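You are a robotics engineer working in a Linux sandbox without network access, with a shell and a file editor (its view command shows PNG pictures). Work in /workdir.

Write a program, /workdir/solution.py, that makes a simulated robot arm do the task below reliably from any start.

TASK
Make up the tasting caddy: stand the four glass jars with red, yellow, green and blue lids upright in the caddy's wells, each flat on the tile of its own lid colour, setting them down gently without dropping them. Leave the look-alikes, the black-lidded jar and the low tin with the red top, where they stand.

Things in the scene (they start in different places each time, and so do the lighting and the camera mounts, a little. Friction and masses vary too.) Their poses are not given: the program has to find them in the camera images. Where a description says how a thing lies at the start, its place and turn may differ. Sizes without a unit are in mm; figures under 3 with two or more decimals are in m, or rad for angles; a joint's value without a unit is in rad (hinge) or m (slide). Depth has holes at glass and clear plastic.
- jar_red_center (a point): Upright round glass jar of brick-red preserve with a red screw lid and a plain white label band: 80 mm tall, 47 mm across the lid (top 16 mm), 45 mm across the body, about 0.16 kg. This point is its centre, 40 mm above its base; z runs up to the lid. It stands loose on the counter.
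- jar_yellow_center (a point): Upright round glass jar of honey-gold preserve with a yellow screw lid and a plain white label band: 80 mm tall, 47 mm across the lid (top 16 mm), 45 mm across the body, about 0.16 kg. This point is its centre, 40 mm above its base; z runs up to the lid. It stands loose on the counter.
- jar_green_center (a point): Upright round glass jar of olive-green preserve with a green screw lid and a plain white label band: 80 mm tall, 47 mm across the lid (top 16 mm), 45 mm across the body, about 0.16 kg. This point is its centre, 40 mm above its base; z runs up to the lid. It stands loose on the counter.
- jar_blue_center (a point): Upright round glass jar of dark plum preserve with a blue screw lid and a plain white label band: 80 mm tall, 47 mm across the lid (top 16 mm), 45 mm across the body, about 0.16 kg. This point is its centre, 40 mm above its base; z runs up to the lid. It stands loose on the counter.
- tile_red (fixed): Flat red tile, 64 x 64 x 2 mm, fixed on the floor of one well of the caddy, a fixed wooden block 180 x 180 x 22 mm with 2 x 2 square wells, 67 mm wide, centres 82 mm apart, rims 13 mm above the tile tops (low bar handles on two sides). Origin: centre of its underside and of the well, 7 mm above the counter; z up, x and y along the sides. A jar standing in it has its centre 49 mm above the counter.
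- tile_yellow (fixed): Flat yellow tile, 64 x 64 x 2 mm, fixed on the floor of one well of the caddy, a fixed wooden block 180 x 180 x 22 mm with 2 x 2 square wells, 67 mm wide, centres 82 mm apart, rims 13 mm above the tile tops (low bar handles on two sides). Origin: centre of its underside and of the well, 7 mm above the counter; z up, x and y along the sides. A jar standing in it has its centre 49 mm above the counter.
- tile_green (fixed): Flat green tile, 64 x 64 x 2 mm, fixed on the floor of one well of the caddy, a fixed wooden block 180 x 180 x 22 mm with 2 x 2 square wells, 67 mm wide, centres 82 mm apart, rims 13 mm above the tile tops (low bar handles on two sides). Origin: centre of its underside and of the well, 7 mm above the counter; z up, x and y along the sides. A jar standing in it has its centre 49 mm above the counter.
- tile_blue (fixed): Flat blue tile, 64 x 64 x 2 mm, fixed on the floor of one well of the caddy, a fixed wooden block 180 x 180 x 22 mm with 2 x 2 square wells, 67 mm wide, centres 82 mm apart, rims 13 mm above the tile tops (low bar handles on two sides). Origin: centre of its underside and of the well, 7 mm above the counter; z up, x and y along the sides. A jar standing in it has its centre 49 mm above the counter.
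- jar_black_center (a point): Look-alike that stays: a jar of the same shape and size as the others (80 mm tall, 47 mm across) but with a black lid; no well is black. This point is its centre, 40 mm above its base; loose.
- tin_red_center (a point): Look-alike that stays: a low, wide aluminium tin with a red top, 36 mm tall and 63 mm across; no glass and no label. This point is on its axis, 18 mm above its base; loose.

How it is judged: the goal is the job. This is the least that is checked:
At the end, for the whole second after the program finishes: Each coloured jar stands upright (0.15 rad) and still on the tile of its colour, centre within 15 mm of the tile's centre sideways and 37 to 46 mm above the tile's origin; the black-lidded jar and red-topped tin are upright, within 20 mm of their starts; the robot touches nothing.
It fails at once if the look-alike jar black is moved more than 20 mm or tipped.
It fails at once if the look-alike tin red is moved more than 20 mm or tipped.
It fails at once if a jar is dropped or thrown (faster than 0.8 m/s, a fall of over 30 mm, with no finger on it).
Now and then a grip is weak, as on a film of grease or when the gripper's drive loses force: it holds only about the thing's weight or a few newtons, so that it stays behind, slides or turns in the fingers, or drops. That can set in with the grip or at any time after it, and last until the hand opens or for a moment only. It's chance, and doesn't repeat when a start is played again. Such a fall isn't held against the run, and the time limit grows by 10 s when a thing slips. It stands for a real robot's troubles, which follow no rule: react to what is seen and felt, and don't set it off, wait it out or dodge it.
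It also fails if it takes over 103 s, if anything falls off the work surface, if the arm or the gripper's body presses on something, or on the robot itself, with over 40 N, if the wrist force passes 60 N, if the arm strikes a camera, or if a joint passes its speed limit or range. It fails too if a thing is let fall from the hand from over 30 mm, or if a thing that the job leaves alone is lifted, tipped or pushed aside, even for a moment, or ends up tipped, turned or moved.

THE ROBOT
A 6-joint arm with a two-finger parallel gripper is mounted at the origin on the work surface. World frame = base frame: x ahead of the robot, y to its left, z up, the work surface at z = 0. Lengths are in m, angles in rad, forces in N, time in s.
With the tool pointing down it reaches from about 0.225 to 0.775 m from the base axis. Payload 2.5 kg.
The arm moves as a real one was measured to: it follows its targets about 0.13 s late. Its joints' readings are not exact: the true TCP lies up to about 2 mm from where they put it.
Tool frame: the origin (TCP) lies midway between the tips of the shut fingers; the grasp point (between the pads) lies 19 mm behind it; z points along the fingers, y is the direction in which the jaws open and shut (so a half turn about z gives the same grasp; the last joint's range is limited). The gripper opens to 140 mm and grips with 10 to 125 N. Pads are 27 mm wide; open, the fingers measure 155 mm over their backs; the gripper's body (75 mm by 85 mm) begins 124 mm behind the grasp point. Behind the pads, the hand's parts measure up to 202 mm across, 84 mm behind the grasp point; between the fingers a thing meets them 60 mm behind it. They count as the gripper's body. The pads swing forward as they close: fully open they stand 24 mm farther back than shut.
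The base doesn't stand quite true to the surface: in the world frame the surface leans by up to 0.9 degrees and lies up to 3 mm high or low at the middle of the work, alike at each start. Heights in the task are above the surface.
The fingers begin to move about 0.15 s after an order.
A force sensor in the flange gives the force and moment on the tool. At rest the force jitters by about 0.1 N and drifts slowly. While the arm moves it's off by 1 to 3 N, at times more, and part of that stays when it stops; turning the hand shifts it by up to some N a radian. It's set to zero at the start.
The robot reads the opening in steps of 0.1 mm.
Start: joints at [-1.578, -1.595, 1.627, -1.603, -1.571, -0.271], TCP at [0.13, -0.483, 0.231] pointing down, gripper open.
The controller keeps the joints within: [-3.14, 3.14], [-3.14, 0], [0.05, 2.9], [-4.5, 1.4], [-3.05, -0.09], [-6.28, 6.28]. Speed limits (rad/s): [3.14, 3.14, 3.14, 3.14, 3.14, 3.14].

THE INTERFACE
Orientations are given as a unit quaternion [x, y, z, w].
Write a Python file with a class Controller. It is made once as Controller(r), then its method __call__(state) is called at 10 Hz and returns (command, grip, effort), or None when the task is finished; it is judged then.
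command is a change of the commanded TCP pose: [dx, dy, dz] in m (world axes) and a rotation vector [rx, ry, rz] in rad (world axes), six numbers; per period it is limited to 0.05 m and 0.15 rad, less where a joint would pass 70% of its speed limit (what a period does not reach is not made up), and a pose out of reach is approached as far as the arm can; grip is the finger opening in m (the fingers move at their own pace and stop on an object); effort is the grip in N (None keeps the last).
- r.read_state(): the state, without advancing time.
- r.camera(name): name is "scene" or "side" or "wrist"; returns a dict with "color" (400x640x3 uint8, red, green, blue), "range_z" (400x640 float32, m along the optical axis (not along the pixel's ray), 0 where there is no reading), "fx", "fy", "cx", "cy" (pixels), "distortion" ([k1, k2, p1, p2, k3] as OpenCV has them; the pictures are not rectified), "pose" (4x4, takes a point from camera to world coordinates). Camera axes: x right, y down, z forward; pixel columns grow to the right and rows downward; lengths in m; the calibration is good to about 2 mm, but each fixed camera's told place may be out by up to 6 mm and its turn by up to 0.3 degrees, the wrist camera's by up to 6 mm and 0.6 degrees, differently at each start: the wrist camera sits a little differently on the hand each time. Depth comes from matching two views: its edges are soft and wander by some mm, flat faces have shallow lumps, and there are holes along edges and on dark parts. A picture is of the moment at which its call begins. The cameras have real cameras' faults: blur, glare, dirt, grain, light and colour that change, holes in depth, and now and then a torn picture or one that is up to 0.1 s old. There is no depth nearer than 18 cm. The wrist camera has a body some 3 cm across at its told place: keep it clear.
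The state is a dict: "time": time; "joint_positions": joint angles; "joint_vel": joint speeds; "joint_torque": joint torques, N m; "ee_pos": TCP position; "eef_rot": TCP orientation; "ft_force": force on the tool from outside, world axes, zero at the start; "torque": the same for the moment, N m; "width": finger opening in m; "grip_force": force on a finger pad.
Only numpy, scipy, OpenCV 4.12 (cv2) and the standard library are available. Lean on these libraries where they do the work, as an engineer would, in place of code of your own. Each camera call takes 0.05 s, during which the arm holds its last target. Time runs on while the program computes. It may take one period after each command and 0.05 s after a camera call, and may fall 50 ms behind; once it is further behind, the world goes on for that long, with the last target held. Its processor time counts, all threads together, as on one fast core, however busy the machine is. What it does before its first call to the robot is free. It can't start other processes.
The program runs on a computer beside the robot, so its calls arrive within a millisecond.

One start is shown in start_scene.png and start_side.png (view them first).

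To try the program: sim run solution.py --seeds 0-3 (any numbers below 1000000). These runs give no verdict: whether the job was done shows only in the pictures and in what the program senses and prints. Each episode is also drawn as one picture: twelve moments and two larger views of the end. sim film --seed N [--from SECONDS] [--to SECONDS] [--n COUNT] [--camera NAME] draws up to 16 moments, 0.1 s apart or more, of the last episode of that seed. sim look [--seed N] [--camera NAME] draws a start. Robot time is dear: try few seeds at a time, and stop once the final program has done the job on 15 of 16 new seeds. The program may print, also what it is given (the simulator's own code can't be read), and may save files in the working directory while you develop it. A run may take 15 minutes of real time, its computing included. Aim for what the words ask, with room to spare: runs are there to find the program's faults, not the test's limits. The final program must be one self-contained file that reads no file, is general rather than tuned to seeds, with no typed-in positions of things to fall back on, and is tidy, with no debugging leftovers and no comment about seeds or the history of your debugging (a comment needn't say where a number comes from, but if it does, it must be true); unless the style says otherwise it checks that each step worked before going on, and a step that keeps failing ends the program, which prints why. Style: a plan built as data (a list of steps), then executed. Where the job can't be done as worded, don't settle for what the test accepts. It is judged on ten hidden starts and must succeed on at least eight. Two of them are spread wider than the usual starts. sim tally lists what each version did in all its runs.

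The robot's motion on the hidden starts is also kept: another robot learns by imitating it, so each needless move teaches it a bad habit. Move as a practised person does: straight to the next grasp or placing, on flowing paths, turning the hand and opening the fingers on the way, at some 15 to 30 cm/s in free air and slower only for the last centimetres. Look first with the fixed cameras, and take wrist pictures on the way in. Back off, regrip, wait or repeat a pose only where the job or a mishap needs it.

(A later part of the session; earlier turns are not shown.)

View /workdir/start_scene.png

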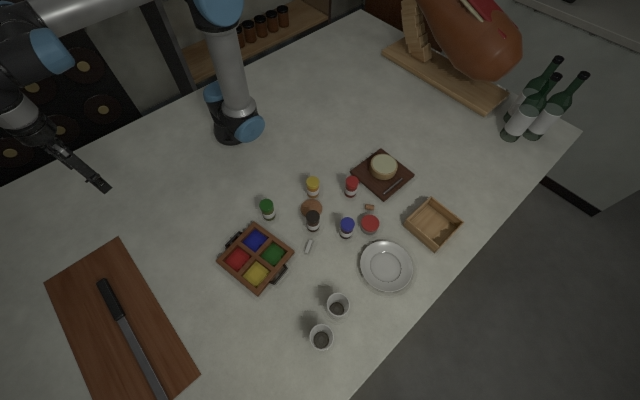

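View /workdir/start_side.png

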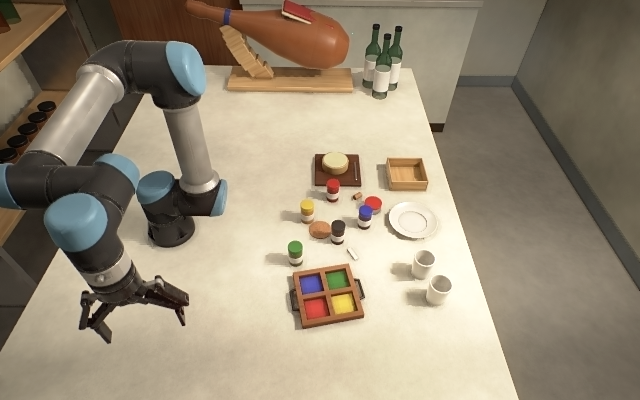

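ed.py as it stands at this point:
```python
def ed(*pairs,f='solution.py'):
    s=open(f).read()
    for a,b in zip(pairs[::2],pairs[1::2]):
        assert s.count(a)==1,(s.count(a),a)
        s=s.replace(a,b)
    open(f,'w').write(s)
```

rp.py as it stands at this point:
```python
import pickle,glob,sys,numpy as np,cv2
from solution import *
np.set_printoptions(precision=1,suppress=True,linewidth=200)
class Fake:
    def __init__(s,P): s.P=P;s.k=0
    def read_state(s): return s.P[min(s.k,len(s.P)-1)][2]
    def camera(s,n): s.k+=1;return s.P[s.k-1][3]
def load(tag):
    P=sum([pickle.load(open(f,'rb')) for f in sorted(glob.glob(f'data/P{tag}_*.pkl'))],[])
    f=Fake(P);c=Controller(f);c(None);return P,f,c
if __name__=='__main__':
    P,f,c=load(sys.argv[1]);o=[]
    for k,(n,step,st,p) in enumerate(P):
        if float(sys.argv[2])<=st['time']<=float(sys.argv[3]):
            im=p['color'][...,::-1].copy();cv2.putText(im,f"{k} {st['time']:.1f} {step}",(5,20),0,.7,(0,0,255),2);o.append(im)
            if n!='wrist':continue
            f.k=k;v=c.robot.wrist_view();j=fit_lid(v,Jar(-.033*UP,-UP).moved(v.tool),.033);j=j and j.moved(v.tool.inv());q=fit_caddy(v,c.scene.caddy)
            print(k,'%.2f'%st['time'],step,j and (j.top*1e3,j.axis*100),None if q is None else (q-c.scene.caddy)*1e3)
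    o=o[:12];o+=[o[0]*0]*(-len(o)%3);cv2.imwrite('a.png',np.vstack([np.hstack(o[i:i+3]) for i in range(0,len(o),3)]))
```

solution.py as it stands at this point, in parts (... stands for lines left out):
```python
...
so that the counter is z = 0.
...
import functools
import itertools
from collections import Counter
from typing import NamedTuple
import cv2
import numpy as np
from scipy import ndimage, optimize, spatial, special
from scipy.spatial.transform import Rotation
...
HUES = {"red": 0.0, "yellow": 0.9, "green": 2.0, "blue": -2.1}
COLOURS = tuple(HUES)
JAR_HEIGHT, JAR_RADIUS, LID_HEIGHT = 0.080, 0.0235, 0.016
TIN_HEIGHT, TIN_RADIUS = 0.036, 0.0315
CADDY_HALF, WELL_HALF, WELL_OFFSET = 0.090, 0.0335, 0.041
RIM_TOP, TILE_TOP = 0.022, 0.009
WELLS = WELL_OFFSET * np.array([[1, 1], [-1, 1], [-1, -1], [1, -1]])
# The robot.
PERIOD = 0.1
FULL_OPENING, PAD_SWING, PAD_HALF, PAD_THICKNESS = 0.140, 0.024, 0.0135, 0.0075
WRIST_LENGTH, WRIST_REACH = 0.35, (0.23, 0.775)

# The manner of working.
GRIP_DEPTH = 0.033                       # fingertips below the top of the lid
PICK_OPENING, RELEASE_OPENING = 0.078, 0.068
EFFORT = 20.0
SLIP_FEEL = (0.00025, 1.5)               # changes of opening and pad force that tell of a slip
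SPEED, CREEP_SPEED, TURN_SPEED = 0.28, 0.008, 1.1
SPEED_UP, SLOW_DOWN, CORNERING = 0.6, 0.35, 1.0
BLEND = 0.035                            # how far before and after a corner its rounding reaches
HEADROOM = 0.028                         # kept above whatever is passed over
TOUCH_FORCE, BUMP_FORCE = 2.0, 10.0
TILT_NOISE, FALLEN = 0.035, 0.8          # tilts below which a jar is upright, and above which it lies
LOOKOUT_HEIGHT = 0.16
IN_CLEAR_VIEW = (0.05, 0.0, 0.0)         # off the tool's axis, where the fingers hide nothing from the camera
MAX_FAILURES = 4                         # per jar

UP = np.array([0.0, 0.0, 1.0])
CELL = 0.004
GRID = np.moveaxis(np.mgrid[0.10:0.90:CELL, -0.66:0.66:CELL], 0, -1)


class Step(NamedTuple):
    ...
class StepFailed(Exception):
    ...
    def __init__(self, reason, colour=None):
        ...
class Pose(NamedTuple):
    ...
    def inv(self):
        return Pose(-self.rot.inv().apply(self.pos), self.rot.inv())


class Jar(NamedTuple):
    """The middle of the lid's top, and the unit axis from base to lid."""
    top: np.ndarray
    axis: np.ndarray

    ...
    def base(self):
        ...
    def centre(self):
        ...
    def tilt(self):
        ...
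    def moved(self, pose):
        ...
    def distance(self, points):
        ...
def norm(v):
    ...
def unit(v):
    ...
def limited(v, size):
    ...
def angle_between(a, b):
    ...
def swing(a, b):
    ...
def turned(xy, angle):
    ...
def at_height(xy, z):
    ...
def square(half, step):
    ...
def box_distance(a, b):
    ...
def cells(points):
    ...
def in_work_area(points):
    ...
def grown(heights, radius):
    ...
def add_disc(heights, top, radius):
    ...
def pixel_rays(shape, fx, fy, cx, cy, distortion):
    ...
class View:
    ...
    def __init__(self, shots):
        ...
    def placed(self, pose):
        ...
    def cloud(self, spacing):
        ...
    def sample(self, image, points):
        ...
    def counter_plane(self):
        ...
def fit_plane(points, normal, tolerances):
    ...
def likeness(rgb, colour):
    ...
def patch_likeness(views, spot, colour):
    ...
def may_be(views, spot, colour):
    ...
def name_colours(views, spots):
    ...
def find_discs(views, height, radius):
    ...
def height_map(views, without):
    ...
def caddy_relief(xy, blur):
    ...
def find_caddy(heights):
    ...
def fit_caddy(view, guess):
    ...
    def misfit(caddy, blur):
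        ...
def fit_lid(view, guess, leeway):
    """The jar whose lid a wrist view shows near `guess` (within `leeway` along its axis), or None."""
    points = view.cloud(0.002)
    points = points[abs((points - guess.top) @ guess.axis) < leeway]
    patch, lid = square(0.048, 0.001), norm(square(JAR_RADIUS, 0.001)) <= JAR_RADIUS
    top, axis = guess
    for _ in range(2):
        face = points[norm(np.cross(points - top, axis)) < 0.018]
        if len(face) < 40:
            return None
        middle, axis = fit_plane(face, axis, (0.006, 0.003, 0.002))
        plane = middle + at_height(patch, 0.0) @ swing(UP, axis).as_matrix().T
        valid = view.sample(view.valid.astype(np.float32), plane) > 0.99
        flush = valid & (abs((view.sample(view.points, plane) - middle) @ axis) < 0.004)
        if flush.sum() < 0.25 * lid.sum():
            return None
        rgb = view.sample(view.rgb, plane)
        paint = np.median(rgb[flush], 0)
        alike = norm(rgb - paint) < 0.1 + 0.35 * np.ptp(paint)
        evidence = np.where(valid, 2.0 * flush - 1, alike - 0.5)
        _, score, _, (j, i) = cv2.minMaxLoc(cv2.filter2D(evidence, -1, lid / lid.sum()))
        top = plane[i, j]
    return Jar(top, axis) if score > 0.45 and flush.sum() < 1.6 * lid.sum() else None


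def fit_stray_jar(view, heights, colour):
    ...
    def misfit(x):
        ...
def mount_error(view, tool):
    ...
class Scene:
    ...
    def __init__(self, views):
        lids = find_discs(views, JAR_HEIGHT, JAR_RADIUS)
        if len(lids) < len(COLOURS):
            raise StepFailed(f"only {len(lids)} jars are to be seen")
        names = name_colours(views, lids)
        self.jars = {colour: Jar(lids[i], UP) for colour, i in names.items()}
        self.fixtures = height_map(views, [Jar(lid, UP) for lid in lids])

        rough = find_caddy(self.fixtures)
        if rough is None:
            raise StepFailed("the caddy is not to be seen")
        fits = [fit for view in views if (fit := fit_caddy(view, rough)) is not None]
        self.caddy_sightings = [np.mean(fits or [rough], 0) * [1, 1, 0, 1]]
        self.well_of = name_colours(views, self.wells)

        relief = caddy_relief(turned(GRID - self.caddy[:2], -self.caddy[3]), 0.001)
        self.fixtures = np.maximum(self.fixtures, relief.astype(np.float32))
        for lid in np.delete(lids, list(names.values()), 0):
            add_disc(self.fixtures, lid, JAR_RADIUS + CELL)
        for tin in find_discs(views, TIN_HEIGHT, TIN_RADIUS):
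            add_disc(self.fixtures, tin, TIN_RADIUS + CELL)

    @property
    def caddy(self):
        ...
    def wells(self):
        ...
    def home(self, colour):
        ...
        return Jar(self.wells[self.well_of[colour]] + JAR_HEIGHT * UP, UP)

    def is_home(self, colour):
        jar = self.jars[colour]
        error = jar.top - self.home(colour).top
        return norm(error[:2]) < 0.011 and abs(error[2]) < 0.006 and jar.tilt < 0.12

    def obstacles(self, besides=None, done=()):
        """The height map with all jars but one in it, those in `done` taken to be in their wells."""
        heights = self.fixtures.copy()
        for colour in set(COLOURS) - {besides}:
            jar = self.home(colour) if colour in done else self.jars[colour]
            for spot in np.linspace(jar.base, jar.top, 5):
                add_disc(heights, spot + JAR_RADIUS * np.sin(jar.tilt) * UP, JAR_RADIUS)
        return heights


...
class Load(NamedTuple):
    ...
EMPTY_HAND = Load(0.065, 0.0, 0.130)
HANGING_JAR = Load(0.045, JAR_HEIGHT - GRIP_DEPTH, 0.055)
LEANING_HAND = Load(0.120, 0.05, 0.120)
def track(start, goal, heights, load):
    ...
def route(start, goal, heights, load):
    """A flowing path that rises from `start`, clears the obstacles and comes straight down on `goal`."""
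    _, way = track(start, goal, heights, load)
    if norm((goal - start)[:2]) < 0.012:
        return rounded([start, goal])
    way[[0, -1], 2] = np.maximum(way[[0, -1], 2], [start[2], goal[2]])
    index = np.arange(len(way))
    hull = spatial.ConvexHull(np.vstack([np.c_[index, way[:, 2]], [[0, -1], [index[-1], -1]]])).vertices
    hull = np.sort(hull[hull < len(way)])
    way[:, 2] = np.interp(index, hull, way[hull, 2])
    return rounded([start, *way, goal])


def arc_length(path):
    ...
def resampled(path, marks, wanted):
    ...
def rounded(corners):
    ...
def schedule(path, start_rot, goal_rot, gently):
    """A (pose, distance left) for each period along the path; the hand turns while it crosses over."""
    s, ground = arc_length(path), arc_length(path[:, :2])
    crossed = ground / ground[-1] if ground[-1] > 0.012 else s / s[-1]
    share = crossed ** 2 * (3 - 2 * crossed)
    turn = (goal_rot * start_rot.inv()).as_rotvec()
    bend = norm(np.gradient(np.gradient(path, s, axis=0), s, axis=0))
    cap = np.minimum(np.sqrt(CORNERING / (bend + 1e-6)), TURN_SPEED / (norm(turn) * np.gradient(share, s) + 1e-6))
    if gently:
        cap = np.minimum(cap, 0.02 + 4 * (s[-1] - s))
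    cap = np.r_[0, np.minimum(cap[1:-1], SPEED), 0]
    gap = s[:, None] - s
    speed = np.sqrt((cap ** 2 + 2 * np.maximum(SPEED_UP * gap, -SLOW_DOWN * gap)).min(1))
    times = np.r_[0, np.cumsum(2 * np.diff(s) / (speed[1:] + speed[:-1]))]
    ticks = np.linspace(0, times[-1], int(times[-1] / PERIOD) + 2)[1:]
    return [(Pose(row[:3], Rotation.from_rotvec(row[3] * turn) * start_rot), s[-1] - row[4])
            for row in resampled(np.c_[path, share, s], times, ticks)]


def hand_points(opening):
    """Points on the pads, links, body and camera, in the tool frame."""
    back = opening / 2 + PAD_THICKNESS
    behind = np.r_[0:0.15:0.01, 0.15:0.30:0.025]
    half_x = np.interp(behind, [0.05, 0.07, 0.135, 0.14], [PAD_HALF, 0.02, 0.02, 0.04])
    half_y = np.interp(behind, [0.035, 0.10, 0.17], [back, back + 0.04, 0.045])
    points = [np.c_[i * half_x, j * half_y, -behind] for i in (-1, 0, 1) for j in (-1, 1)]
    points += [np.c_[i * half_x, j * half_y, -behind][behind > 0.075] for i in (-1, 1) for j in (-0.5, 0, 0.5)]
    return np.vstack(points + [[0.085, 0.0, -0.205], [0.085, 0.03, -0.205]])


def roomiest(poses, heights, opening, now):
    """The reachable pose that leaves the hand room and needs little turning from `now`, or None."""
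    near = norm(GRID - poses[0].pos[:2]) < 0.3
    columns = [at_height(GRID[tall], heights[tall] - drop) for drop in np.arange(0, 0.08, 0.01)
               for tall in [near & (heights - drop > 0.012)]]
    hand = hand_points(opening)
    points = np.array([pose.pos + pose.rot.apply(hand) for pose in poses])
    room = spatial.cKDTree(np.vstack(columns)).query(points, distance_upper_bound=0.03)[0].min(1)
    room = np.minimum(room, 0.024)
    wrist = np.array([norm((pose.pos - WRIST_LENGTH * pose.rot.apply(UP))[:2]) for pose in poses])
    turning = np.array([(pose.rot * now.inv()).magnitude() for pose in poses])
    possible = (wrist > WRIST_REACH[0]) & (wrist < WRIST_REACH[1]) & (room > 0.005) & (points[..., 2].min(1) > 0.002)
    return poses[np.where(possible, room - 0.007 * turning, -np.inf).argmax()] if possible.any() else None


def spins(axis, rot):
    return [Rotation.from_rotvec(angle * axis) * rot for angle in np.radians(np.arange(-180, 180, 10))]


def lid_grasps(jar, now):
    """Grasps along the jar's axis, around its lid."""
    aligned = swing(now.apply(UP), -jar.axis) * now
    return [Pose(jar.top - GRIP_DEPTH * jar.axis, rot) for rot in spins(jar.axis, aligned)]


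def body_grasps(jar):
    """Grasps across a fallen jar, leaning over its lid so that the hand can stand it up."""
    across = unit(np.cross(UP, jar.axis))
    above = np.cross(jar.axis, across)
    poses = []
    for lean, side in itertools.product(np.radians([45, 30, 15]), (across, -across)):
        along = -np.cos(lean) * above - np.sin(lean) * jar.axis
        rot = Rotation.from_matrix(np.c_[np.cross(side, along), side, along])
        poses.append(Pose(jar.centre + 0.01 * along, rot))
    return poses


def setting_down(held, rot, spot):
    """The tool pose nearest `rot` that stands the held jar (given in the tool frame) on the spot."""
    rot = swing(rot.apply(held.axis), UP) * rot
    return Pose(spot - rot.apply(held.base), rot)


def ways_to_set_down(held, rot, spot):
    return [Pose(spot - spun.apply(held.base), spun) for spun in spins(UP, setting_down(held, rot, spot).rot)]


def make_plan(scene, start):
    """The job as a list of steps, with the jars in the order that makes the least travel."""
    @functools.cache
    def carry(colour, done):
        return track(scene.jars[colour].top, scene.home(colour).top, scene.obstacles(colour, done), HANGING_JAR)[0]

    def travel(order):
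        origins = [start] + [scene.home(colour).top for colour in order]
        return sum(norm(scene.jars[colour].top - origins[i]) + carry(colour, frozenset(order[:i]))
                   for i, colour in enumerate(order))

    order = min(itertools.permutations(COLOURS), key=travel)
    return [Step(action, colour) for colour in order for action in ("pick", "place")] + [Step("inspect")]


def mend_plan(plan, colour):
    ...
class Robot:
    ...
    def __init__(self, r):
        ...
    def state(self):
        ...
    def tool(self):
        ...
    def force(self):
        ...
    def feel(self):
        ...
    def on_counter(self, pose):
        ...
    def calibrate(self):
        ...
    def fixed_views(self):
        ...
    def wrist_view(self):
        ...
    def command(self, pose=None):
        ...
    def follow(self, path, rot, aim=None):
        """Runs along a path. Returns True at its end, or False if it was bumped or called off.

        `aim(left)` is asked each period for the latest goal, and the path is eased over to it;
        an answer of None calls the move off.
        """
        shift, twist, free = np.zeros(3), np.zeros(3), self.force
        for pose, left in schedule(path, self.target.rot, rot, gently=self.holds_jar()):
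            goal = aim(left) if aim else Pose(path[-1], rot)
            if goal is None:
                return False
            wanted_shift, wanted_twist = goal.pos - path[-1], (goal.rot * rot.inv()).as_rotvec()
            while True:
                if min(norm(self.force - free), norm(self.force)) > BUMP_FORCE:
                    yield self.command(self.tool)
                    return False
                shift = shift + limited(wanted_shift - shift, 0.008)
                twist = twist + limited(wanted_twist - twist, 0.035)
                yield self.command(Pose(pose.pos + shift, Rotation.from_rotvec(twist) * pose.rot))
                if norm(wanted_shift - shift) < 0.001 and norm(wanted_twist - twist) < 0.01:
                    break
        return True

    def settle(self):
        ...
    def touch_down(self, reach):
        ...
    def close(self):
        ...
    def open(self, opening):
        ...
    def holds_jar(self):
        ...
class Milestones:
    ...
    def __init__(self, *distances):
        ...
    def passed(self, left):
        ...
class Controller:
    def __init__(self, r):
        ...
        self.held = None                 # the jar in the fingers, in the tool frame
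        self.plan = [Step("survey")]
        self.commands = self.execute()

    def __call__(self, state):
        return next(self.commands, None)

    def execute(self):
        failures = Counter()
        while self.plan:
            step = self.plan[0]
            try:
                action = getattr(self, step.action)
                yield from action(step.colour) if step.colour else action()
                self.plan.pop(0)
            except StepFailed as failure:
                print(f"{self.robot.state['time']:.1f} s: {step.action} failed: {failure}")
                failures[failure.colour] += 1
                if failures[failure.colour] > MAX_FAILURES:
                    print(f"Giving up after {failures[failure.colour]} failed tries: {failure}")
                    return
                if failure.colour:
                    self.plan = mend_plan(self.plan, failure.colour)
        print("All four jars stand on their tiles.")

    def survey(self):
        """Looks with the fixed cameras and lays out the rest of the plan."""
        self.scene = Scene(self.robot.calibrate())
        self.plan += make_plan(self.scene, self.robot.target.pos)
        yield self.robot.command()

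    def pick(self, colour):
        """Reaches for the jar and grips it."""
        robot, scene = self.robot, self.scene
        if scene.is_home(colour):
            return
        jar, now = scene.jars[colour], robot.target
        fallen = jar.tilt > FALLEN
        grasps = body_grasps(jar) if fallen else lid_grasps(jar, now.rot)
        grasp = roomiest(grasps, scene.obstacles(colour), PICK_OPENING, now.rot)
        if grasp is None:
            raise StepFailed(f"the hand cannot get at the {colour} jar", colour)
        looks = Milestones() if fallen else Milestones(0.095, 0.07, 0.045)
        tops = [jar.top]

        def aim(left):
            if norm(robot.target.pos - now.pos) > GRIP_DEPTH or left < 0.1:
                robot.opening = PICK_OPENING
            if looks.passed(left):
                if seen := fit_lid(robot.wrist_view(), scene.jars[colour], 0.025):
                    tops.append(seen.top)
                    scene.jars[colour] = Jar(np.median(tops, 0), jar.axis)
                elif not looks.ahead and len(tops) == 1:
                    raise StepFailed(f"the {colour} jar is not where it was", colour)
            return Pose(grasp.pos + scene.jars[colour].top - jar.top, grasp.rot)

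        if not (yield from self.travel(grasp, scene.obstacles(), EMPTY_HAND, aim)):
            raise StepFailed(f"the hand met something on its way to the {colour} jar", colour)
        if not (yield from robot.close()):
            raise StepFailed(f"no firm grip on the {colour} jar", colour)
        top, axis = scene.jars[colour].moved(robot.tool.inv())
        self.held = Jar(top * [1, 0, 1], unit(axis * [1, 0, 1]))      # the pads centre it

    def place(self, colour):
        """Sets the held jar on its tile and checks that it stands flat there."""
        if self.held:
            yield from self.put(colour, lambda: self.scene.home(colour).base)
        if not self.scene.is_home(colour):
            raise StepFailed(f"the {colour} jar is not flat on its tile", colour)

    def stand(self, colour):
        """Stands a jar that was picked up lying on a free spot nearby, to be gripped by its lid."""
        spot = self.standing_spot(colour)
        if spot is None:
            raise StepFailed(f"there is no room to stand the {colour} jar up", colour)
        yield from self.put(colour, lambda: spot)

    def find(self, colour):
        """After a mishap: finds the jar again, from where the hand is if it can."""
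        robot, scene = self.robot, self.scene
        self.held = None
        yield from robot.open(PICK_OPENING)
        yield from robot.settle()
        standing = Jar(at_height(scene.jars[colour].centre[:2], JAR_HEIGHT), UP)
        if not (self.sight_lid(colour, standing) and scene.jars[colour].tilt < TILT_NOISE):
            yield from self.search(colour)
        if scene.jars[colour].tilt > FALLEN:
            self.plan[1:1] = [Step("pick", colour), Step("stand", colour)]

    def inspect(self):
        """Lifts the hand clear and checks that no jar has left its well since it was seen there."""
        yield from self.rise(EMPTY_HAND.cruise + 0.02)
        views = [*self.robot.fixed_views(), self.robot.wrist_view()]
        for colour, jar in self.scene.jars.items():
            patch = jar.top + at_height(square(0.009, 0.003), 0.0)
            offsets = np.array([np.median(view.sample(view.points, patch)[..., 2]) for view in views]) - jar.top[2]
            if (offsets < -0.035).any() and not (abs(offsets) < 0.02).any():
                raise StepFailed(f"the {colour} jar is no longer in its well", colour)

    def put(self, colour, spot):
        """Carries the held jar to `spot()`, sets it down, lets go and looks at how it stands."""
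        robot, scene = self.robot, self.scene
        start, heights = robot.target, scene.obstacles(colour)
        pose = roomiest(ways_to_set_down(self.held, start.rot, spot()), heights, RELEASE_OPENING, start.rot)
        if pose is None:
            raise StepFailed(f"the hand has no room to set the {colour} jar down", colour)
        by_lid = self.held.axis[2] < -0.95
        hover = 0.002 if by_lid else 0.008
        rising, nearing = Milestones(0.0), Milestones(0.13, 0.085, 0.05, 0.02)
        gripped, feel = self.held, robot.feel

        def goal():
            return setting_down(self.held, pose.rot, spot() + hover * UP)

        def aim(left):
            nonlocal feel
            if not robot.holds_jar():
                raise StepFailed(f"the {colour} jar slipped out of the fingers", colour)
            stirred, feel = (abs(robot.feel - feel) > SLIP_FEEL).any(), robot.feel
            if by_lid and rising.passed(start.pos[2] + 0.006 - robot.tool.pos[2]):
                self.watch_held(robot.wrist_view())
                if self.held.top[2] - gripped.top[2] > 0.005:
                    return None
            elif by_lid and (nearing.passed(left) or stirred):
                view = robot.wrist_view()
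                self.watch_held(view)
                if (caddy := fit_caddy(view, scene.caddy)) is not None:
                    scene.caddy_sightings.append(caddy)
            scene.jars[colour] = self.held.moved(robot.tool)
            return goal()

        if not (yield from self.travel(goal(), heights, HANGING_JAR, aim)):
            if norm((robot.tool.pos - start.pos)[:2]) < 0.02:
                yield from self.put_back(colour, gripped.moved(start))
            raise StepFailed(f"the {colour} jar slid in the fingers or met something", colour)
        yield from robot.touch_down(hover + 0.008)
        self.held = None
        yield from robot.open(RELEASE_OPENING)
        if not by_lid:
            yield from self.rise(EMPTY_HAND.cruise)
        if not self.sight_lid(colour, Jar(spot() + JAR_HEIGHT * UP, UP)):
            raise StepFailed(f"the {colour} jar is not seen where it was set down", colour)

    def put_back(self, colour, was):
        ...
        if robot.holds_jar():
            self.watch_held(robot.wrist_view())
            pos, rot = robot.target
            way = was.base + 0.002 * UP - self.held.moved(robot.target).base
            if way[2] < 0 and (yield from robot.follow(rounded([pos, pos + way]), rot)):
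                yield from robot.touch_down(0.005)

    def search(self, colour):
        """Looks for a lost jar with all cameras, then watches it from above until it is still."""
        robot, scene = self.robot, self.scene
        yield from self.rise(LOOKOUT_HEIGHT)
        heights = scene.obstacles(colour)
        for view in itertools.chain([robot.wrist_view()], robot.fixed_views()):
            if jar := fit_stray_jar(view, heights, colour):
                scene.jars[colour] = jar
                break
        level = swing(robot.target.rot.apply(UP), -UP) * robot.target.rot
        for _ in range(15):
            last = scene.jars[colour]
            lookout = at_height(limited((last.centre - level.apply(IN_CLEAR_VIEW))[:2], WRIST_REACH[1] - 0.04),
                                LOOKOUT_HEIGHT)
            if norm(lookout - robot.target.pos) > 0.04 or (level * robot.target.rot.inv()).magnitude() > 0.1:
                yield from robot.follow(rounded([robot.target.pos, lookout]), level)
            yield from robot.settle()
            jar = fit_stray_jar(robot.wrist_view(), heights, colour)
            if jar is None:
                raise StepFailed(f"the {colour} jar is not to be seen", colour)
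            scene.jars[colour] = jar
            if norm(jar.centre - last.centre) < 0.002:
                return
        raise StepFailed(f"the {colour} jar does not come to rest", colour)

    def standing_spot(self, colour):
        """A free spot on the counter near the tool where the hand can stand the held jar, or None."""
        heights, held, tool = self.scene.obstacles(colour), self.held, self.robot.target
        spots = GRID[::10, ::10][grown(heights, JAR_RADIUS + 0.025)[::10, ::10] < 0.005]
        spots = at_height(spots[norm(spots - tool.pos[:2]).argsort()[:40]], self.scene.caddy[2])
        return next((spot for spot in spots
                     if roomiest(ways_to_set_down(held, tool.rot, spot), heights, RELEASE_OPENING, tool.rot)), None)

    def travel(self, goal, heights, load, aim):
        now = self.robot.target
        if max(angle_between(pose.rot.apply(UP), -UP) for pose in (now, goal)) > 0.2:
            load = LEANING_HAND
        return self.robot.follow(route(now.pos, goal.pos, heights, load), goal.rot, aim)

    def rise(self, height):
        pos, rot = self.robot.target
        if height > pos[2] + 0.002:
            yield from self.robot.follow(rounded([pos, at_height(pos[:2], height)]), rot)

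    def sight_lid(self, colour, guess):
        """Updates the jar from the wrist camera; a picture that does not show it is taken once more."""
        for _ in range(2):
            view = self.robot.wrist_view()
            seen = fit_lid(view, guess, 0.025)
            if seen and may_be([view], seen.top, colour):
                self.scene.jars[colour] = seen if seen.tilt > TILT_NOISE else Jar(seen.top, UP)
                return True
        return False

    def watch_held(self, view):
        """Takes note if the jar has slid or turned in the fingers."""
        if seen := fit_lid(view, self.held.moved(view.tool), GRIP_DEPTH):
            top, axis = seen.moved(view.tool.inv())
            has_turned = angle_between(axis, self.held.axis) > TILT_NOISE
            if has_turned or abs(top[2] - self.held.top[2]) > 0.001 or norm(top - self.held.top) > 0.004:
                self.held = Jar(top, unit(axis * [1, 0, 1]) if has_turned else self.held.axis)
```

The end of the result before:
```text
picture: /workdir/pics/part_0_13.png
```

```bash
cd /workdir; cp solution.py v2_solution.bak; python3 - <<'E'
from ed import ed
def between(a,b,new):
    s=open('solution.py').read();i=s.index(a);j=s.index(b,i);open('solution.py','w').write(s[:i]+new+s[j:])
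between("def roomiest(","def spins(",'''class Room:
    """Judges tool poses by the room they leave the hand among the obstacles of a height map."""

    def __init__(self, heights):
        levels = [at_height(GRID, heights - drop)[heights - drop > 0.012] for drop in np.arange(0, 0.08, 0.01)]
        self.obstacles = spatial.cKDTree(np.vstack(levels), balanced_tree=False)

    def best(self, poses, opening, now):
        """The reachable pose that leaves the hand room and needs little turning from `now`, or None."""
        poses = [pose for pose in poses if reachable(pose)]
        if not poses:
            return None
        hand = hand_points(opening)
        points = np.array([pose.pos + pose.rot.apply(hand) for pose in poses])
        room = np.minimum(self.obstacles.query(points, distance_upper_bound=0.024)[0].min(1), 0.024)
        turning = np.array([(pose.rot * now.inv()).magnitude() for pose in poses])
        possible = (room > 0.004) & (points[..., 2].min(1) > 0.001)
        return poses[np.where(possible, room - 0.007 * turning, -np.inf).argmax()] if possible.any() else None


def reachable(pose):
    wrist = pose.pos - WRIST_LENGTH * pose.rot.apply(UP)
    return pose.lean < MAX_LEAN and WRIST_REACH[0] < norm(wrist[:2]) < WRIST_REACH[1]


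''')
between("def lid_grasps(","def setting_down(",'''def lid_grasps(jar, now, inward=0.0):
    """Grasps around the lid, along the jar's axis or leaning `inward` to the robot's base for more reach."""
    lean = Rotation.from_rotvec(inward * unit(np.cross(jar.top, UP)))
    aligned = swing(now.apply(UP), -jar.axis) * now
    return [Pose(jar.top - GRIP_DEPTH * jar.axis, Rotation.from_rotvec(side * (side @ lean.as_rotvec())) * rot)
            for rot in spins(jar.axis, aligned) for side in [rot.apply([0, 1, 0])]]


def body_grasps(jar, lean):
    """Grasps across a fallen jar's middle, leaning over its lid by this angle from square to its axis."""
    across = unit(np.cross(UP, jar.axis))
    along = -np.cos(lean) * np.cross(jar.axis, across) - np.sin(lean) * jar.axis
    return [Pose(jar.centre + 0.008 * along, Rotation.from_matrix(np.c_[np.cross(side, along), side, along]))
            for side in (across, -across)]


def choose_grasp(jar, room, now):
    """The first kind of grasp that has room, and its opening; or None."""
    kinds = []
    if jar.tilt < FALLEN:
        kinds += [(lid_grasps(jar, now), opening) for opening in (WIDE_OPENING, NARROW_OPENING)]
    if jar.tilt > TILT_NOISE:
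        plumb = np.pi / 2 - jar.tilt
        kinds += [(body_grasps(jar, lean), NARROW_OPENING) for lean in (np.pi / 4, np.pi / 6, plumb, plumb - 0.3)]
    return next(((grasp, opening) for grasps, opening in kinds if (grasp := room.best(grasps, opening, now))), None)


''')
between("def lid_grasps(","def body_grasps(",'''def lid_grasps(jar, now):
    """Grasps along the jar's axis, around its lid."""
    aligned = swing(now.apply(UP), -jar.axis) * now
    return [Pose(jar.top - GRIP_DEPTH * jar.axis, rot) for rot in spins(jar.axis, aligned)]


''')
between("def ways_to_set_down(","def make_plan(",'''def ways_to_stand(held, rot, spot):
    return [Pose(spot - spun.apply(held.base), spun) for spun in spins(UP, setting_down(held, rot, spot).rot)]


def ways_to_lay(held, rot, spot):
    axis = rot.apply(held.axis)
    level = swing(axis, axis * [1, 1, 0]) * rot
    return [Pose(spot + JAR_RADIUS * UP - spun.apply(held.centre), spun) for spun in spins(UP, level)]


def choose_rest(held, tool, heights):
    """A tool pose that stands the held jar on free counter nearby, or else lays it ready for standing; or None."""
    def free_spots(radius):
        spots = GRID[::10, ::10][grown(heights, radius)[::10, ::10] < 0.005]
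        spots = spots[norm(spots - tool.pos[:2]) > 0.06]
        return at_height(spots[norm(spots - tool.pos[:2]).argsort()[:20]], 0.0)

    room = Room(heights)
    if setting_down(held, tool.rot, tool.pos).lean < MAX_LEAN:
        for spot in free_spots(0.055):
            if pose := room.best(ways_to_stand(held, tool.rot, spot), NARROW_OPENING, tool.rot):
                return pose
    for spot in free_spots(0.075):
        ready = [pose for pose in ways_to_lay(held, tool.rot, spot)
                 if room.best(body_grasps(held.moved(pose), np.pi / 4), FULL_OPENING, pose.rot)]
        if pose := room.best(ready, NARROW_OPENING, tool.rot):
            return pose
    return None


''')
between("    def execute(self):","    def survey(",'''    def execute(self):
        tries, trouble = Counter(), None
        while self.plan:
            step = self.plan[0]
            tries[step] += 1
            if tries[step] > MAX_TRIES:
                print(f"Giving up after {MAX_TRIES} tries at '{step.action}': {trouble}")
                return
            try:
                action = getattr(self, step.action)
                yield from action(step.colour) if step.colour else action()
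                self.plan.pop(0)
            except StepFailed as failure:
                trouble = str(failure)
                print(f"{self.robot.state['time']:.1f} s: {step.action} failed: {trouble}")
                if failure.colour:
                    self.plan = mend_plan(self.plan, failure.colour)
        print("All four jars stand on their tiles.")

''')
between("    def pick(self","    def inspect(",'''    def pick(self, colour):
        """Reaches for the jar and grips it. One that cannot be taken by its lid gets a regrip planned."""
        robot, scene = self.robot, self.scene
        if scene.is_home(colour):
            return
        jar, start = scene.jars[colour], robot.target
        choice = choose_grasp(jar, Room(scene.obstacles(colour)), start.rot)
        if choice is None:
            raise StepFailed(f"the hand cannot get at the {colour} jar", colour)
        grasp, opening = choice
        by_lid = is_by_lid(jar.moved(grasp.inv()))
        looks = Milestones(0.095, 0.07, 0.045)
        tops = [jar.top]

        def aim(left):
            if norm(robot.target.pos - start.pos) > GRIP_DEPTH or left < 0.1:
                robot.opening = opening
            if by_lid and looks.passed(left):
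                if seen := fit_lid(robot.wrist_view(), scene.jars[colour], 0.025):
                    tops.append(seen.top)
                    scene.jars[colour] = Jar(np.median(tops, 0), jar.axis)
                elif not looks.ahead and len(tops) == 1:
                    raise StepFailed(f"the {colour} jar is not where it was", colour)
            return Pose(grasp.pos + scene.jars[colour].top - jar.top, grasp.rot)

        if not (yield from self.travel(grasp, scene.obstacles(), EMPTY_HAND, aim)):
            raise StepFailed(f"the hand met something on its way to the {colour} jar", colour)
        if not (yield from robot.close()):
            raise StepFailed(f"no firm grip on the {colour} jar", colour)
        top, axis = scene.jars[colour].moved(robot.tool.inv())
        self.held = Jar(top * [1, 0, 1], unit(axis * [1, 0, 1]))      # the pads centre it
        if not by_lid:
            self.plan[1:1] = [Step(action, colour) for action in ("rest", "find", "pick")]

    def place(self, colour):
        """Sets the held jar on its tile and checks that it stands flat there."""
        scene, now = self.scene, self.robot.target.rot
        if self.held:
            ways = ways_to_stand(self.held, now, scene.home(colour).base)
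            pose = Room(scene.obstacles(colour)).best(ways, NARROW_OPENING, now)
            if pose is None:
                raise StepFailed(f"the hand cannot get at the {colour} well")
            yield from self.put(colour, lambda: setting_down(self.held, pose.rot, scene.home(colour).base))
            if not self.sight_lid(colour, scene.home(colour)):
                raise StepFailed(f"the {colour} jar is not seen in its well", colour)
        if not scene.is_home(colour):
            raise StepFailed(f"the {colour} jar is not flat on its tile", colour)

    def rest(self, colour):
        """Puts a jar that was picked up fallen on the counter, for a better grip."""
        pose = choose_rest(self.held, self.robot.target, self.scene.obstacles(colour))
        if pose is None:
            raise StepFailed(f"there is no room to stand the {colour} jar up")
        yield from self.put(colour, lambda: pose)

    def find(self, colour):
        """After a mishap: finds the jar again, from where the hand is if it can."""
        robot, scene = self.robot, self.scene
        self.held = None
        yield from robot.open(NARROW_OPENING)
        yield from robot.settle()
        standing = Jar(at_height(scene.jars[colour].centre[:2], JAR_HEIGHT), UP)
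        if not (self.sight_lid(colour, standing) and scene.jars[colour].tilt < TILT_NOISE):
            yield from self.search(colour)

''')
between("    def put(self","    def search(",'''    def put(self, colour, resting):
        """Carries the held jar to the tool pose `resting()`, sets it down and lets go."""
        robot, scene = self.robot, self.scene
        start, gripped, feel = robot.target, self.held, robot.feel
        was = gripped.moved(start)
        by_lid = is_by_lid(gripped)
        hover = 0.002 if by_lid else 0.008
        rising, nearing = Milestones(0.0), Milestones(0.13, 0.085, 0.05, 0.02)
        stays_behind = False

        def goal():
            pos, rot = resting()
            return Pose(pos + hover * UP, rot)

        def aim(left):
            nonlocal feel, stays_behind
            if not robot.holds_jar():
                raise StepFailed(f"the {colour} jar slipped out of the fingers", colour)
            stirred, feel = (abs(robot.feel - feel) > SLIP_FEEL).any(), robot.feel
            lift_off, near = rising.passed(start.pos[2] + 0.006 - robot.tool.pos[2]), nearing.passed(left)
            if by_lid and (lift_off or near or stirred):
                view = robot.wrist_view()
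                self.watch_held(view)
                stays_behind = lift_off and was.base[2] < RIM_TOP and self.held.top[2] - gripped.top[2] > 0.005
                if near and (caddy := fit_caddy(view, scene.caddy)) is not None:
                    scene.caddy_sightings.append(caddy)
            scene.jars[colour] = self.held.moved(robot.tool)
            return None if stays_behind else goal()

        if not (yield from self.travel(goal(), scene.obstacles(colour), HANGING_JAR, aim)):
            if stays_behind:
                yield from self.put_back(colour, was)
                raise StepFailed(f"the {colour} jar slid in the fingers as it was lifted", colour)
            yield from self.rise(robot.target.pos[2] + 0.02)
            raise StepFailed(f"the {colour} jar met something on its way")
        yield from robot.touch_down(2 * hover + 0.006)
        self.held = None
        yield from robot.open(NARROW_OPENING)

    def put_back(self, colour, was):
        """Lowers a jar that has only just been lifted to where it was, if it is still in the fingers."""
        robot = self.robot
        self.scene.jars[colour] = was
        yield from robot.settle()
        if robot.holds_jar():
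            self.watch_held(robot.wrist_view())
            pos, rot = robot.target
            way = was.base + 0.002 * UP - self.held.moved(robot.target).base
            if way[2] < 0 and (yield from robot.follow(rounded([pos, pos + way]), rot)):
                yield from robot.touch_down(0.005)

''')
between("    def standing_spot(","    def watch_held(",'''    def travel(self, goal, heights, load, aim):
        now = self.robot.target
        if max(now.lean, goal.lean) > 0.2:
            load = LEANING_HAND
        if load is EMPTY_HAND and norm((goal.pos - now.pos)[:2]) < 0.01:
            return self.robot.follow(rounded([now.pos, goal.pos]), goal.rot, aim)
        return self.robot.follow(route(now.pos, goal.pos, heights, load), goal.rot, aim)

    def rise(self, height):
        pos, rot = self.robot.target
        if height > pos[2] + 0.002:
            yield from self.robot.follow(rounded([pos, at_height(pos[:2], height)]), rot)

    def sight_lid(self, colour, guess):
        """Updates the jar from the wrist camera; a picture that does not show it is taken once more."""
        return any(self.scene.update_jar(colour, self.robot.wrist_view(), guess) for _ in range(2))

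''')
ed("""    if norm((goal - start)[:2]) < 0.012:
        return rounded([start, goal])
""","",
"ground / ground[-1] if ground[-1] > 0.012 else s / s[-1]","ground / ground[-1]",
"PICK_OPENING, RELEASE_OPENING = 0.078, 0.068","WIDE_OPENING, NARROW_OPENING = 0.078, 0.066",
"0.28, 0.008, 1.1","0.28, 0.008, 0.9",
"MAX_FAILURES = 4                         # per jar","MAX_LEAN = 1.1                           # of the hand from pointing down\nMAX_TRIES = 7                            # at any one step",
"[0.035, 0.10, 0.17], [back, back + 0.04, 0.045]","[0.045, 0.10, 0.17], [back, back + 0.035, 0.045]",
"""self.rot.inv())


class Jar""","""self.rot.inv())

    @property
    def lean(self):
        return angle_between(self.rot.apply(UP), -UP)


class Jar""",
"def setting_down(",'''def is_by_lid(held):
    return held.axis[2] < -0.95


def setting_down(''',
"    def obstacles(self",'''    def update_jar(self, colour, view, guess):
        """Takes the jar's pose from a wrist view, if that shows its lid near `guess`."""
        seen = fit_lid(view, guess, 0.025)
        if not (seen and may_be([view], seen.top, colour)):
            return False
        self.jars[colour] = seen if seen.tilt > TILT_NOISE else Jar(seen.top, UP)
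        return True

    def obstacles(self''',
"""        relief = caddy_relief(turned(GRID - self.caddy[:2], -self.caddy[3]), 0.001)
        self.fixtures = np.maximum(self.fixtures, relief.astype(np.float32))
""","""        local = turned(GRID - self.caddy[:2], -self.caddy[3])
        within = abs(local).max(-1) < CADDY_HALF
        self.fixtures[within] = caddy_relief(local[within], 0.0005)
""",
"""            jar = fit_stray_jar(robot.wrist_view(), heights, colour)
""","""            view = robot.wrist_view()
            for other in set(COLOURS) - {colour}:
                scene.update_jar(other, view, scene.jars[other])
            jar = fit_stray_jar(view, scene.obstacles(colour), colour)
""",
"""            if (offsets < -0.035).any() and not (abs(offsets) < 0.02).any():
""","""            gone = (offsets < -0.035).any() and not (abs(offsets) < 0.02).any()
            if gone or not self.scene.is_home(colour):
""",
"""                if min(norm(self.force - free), norm(self.force)) > BUMP_FORCE:""","""                if norm(self.force) > free + BUMP_FORCE:""",
"np.zeros(3), np.zeros(3), self.force","np.zeros(3), np.zeros(3), norm(self.force)",
"""    return Jar(top, axis) if score > 0.45 and flush""","""    flat = (abs((face - middle) @ axis) < 0.002).mean() > 0.8
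    return Jar(top, axis) if flat and score > 0.45 and flush""",
"    if jar.tilt > TILT_NOISE:\n        plumb","    if jar.tilt > FALLEN / 2:\n        plumb",
)
E
cat > t2.py <<'E'
from rp import *
import time
for fn in sorted(glob.glob('data/L*.pkl')):
    tag=fn[6:-4];P,f,c=load(tag);f.k=6;v=c.robot.wrist_view();p=v.cloud(.005);p=p[abs(p[:,2])<.012];zs=[];miss=n=0
    for k,(nm,step,st,_) in enumerate(P):
        if nm!='wrist' or st['time']>12:continue
        f.k=k;w=c.robot.wrist_view()
        if step[0]=='place':
            q=fit_caddy(w,c.scene.caddy);zs+=[] if q is None else [q[2]];n+=1;miss+=fit_lid(w,Jar(-.033*UP,-UP).moved(w.tool),.033) is None
        if step[0]=='pick': n+=1;miss+=fit_lid(w,c.scene.jars[step[1]],.025) is None
    print(tag,'start z %.1f caddy z %.1f'%(np.median(p[:,2])*1e3,np.median(zs)*1e3),'lid misses',miss,n)
for tag,k,col,done in(('444_-241',58,'red',['yellow','blue']),('426_-387',87,'red',['yellow','blue','green']),('426_-387',64,'green',['yellow','blue']),('426_-387',31,'yellow',['blue']),('444_-241',29,'blue',['yellow'])):
    P,f,c=load(tag);f.k=k;v=c.robot.wrist_view();S=c.scene;q=fit_caddy(v,S.caddy)
    if q is not None:S.caddy_sightings=[q]
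    for d in done:S.jars[d]=S.home(d);S.update_jar(d,v,S.jars[d])
    H=S.obstacles(col);j=fit_stray_jar(v,H,col);g=choose_grasp(j,Room(H),v.tool.rot);t=time.time()
    r=g and choose_rest(j.moved(g[0].inv()),g[0],H)
    print(tag,j.centre*1e3,round(j.tilt,2),g and (g[0].pos*1e3,round(g[0].lean,2)),r and (r.pos*1e3,round(r.lean,2)),round(time.time()-t,2),[S.is_home(d) for d in done])
E
OPENBLAS_NUM_THREADS=1 python3 t2.py
```

```text
387_-372 start z -4.7 caddy z -4.6 lid misses 0 13
389_-369 start z -1.5 caddy z -1.2 lid misses 2 14
426_-387 start z -0.9 caddy z -1.3 lid misses 0 12
444_-241 start z -0.8 caddy z -0.6 lid misses 2 15
451_326 start z -2.1 caddy z -3.3 lid misses 1 17
493_402 start z 3.2 caddy z 5.5 lid misses 0 15
523_385 start z -4.9 caddy z -5.5 lid misses 1 12
526_407 start z 3.3 caddy z -0.8 lid misses 0 13
533_381 start z -0.9 caddy z -2.1 lid misses 0 13
544_304 start z -2.9 caddy z -3.8 lid misses 1 15
547_293 start z 0.1 caddy z -0.3 lid misses 0 15
550_-314 start z 3.7 caddy z 3.2 lid misses 1 12
444_-241 [ 491.2 -218.8   36.6] 1.32 (array([ 491.2, -218.8,   28.6]), np.float64(0.0)) (array([500.1, -58. ,  15.8]), np.float64(0.25)) 0.06 [np.True_, np.True_]
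426_-387 [ 487.  -367.6   36.4] 1.31 (array([ 487.3, -365.6,   28.7]), np.float64(0.26)) (array([ 619. , -386.8,   36. ]), np.float64(1.05)) 0.02 [np.True_, np.True_, np.True_]
426_-387 [ 406.9 -359.9   48. ] 0.86 (array([ 407. , -359.2,   40. ]), np.float64(0.08)) (array([ 419.6, -225.6,   34.3]), np.float64(0.79)) 0.01 [np.True_, np.True_]
426_-387 [ 466.6 -228.9   20.2] 1.55 (array([ 465.8, -234.4,   14.4]), np.float64(0.76)) (array([ 500.9, -174.4,   34.3]), np.float64(0.79)) 0.01 [np.True_]
444_-241 [ 487.  -203.3   37.8] 1.34 (array([ 489.2, -203.9,   30.2]), np.float64(0.29)) (array([ 535.1, -104.9,   36. ]), np.float64(1.05)) 0.01 [np.True_]
```

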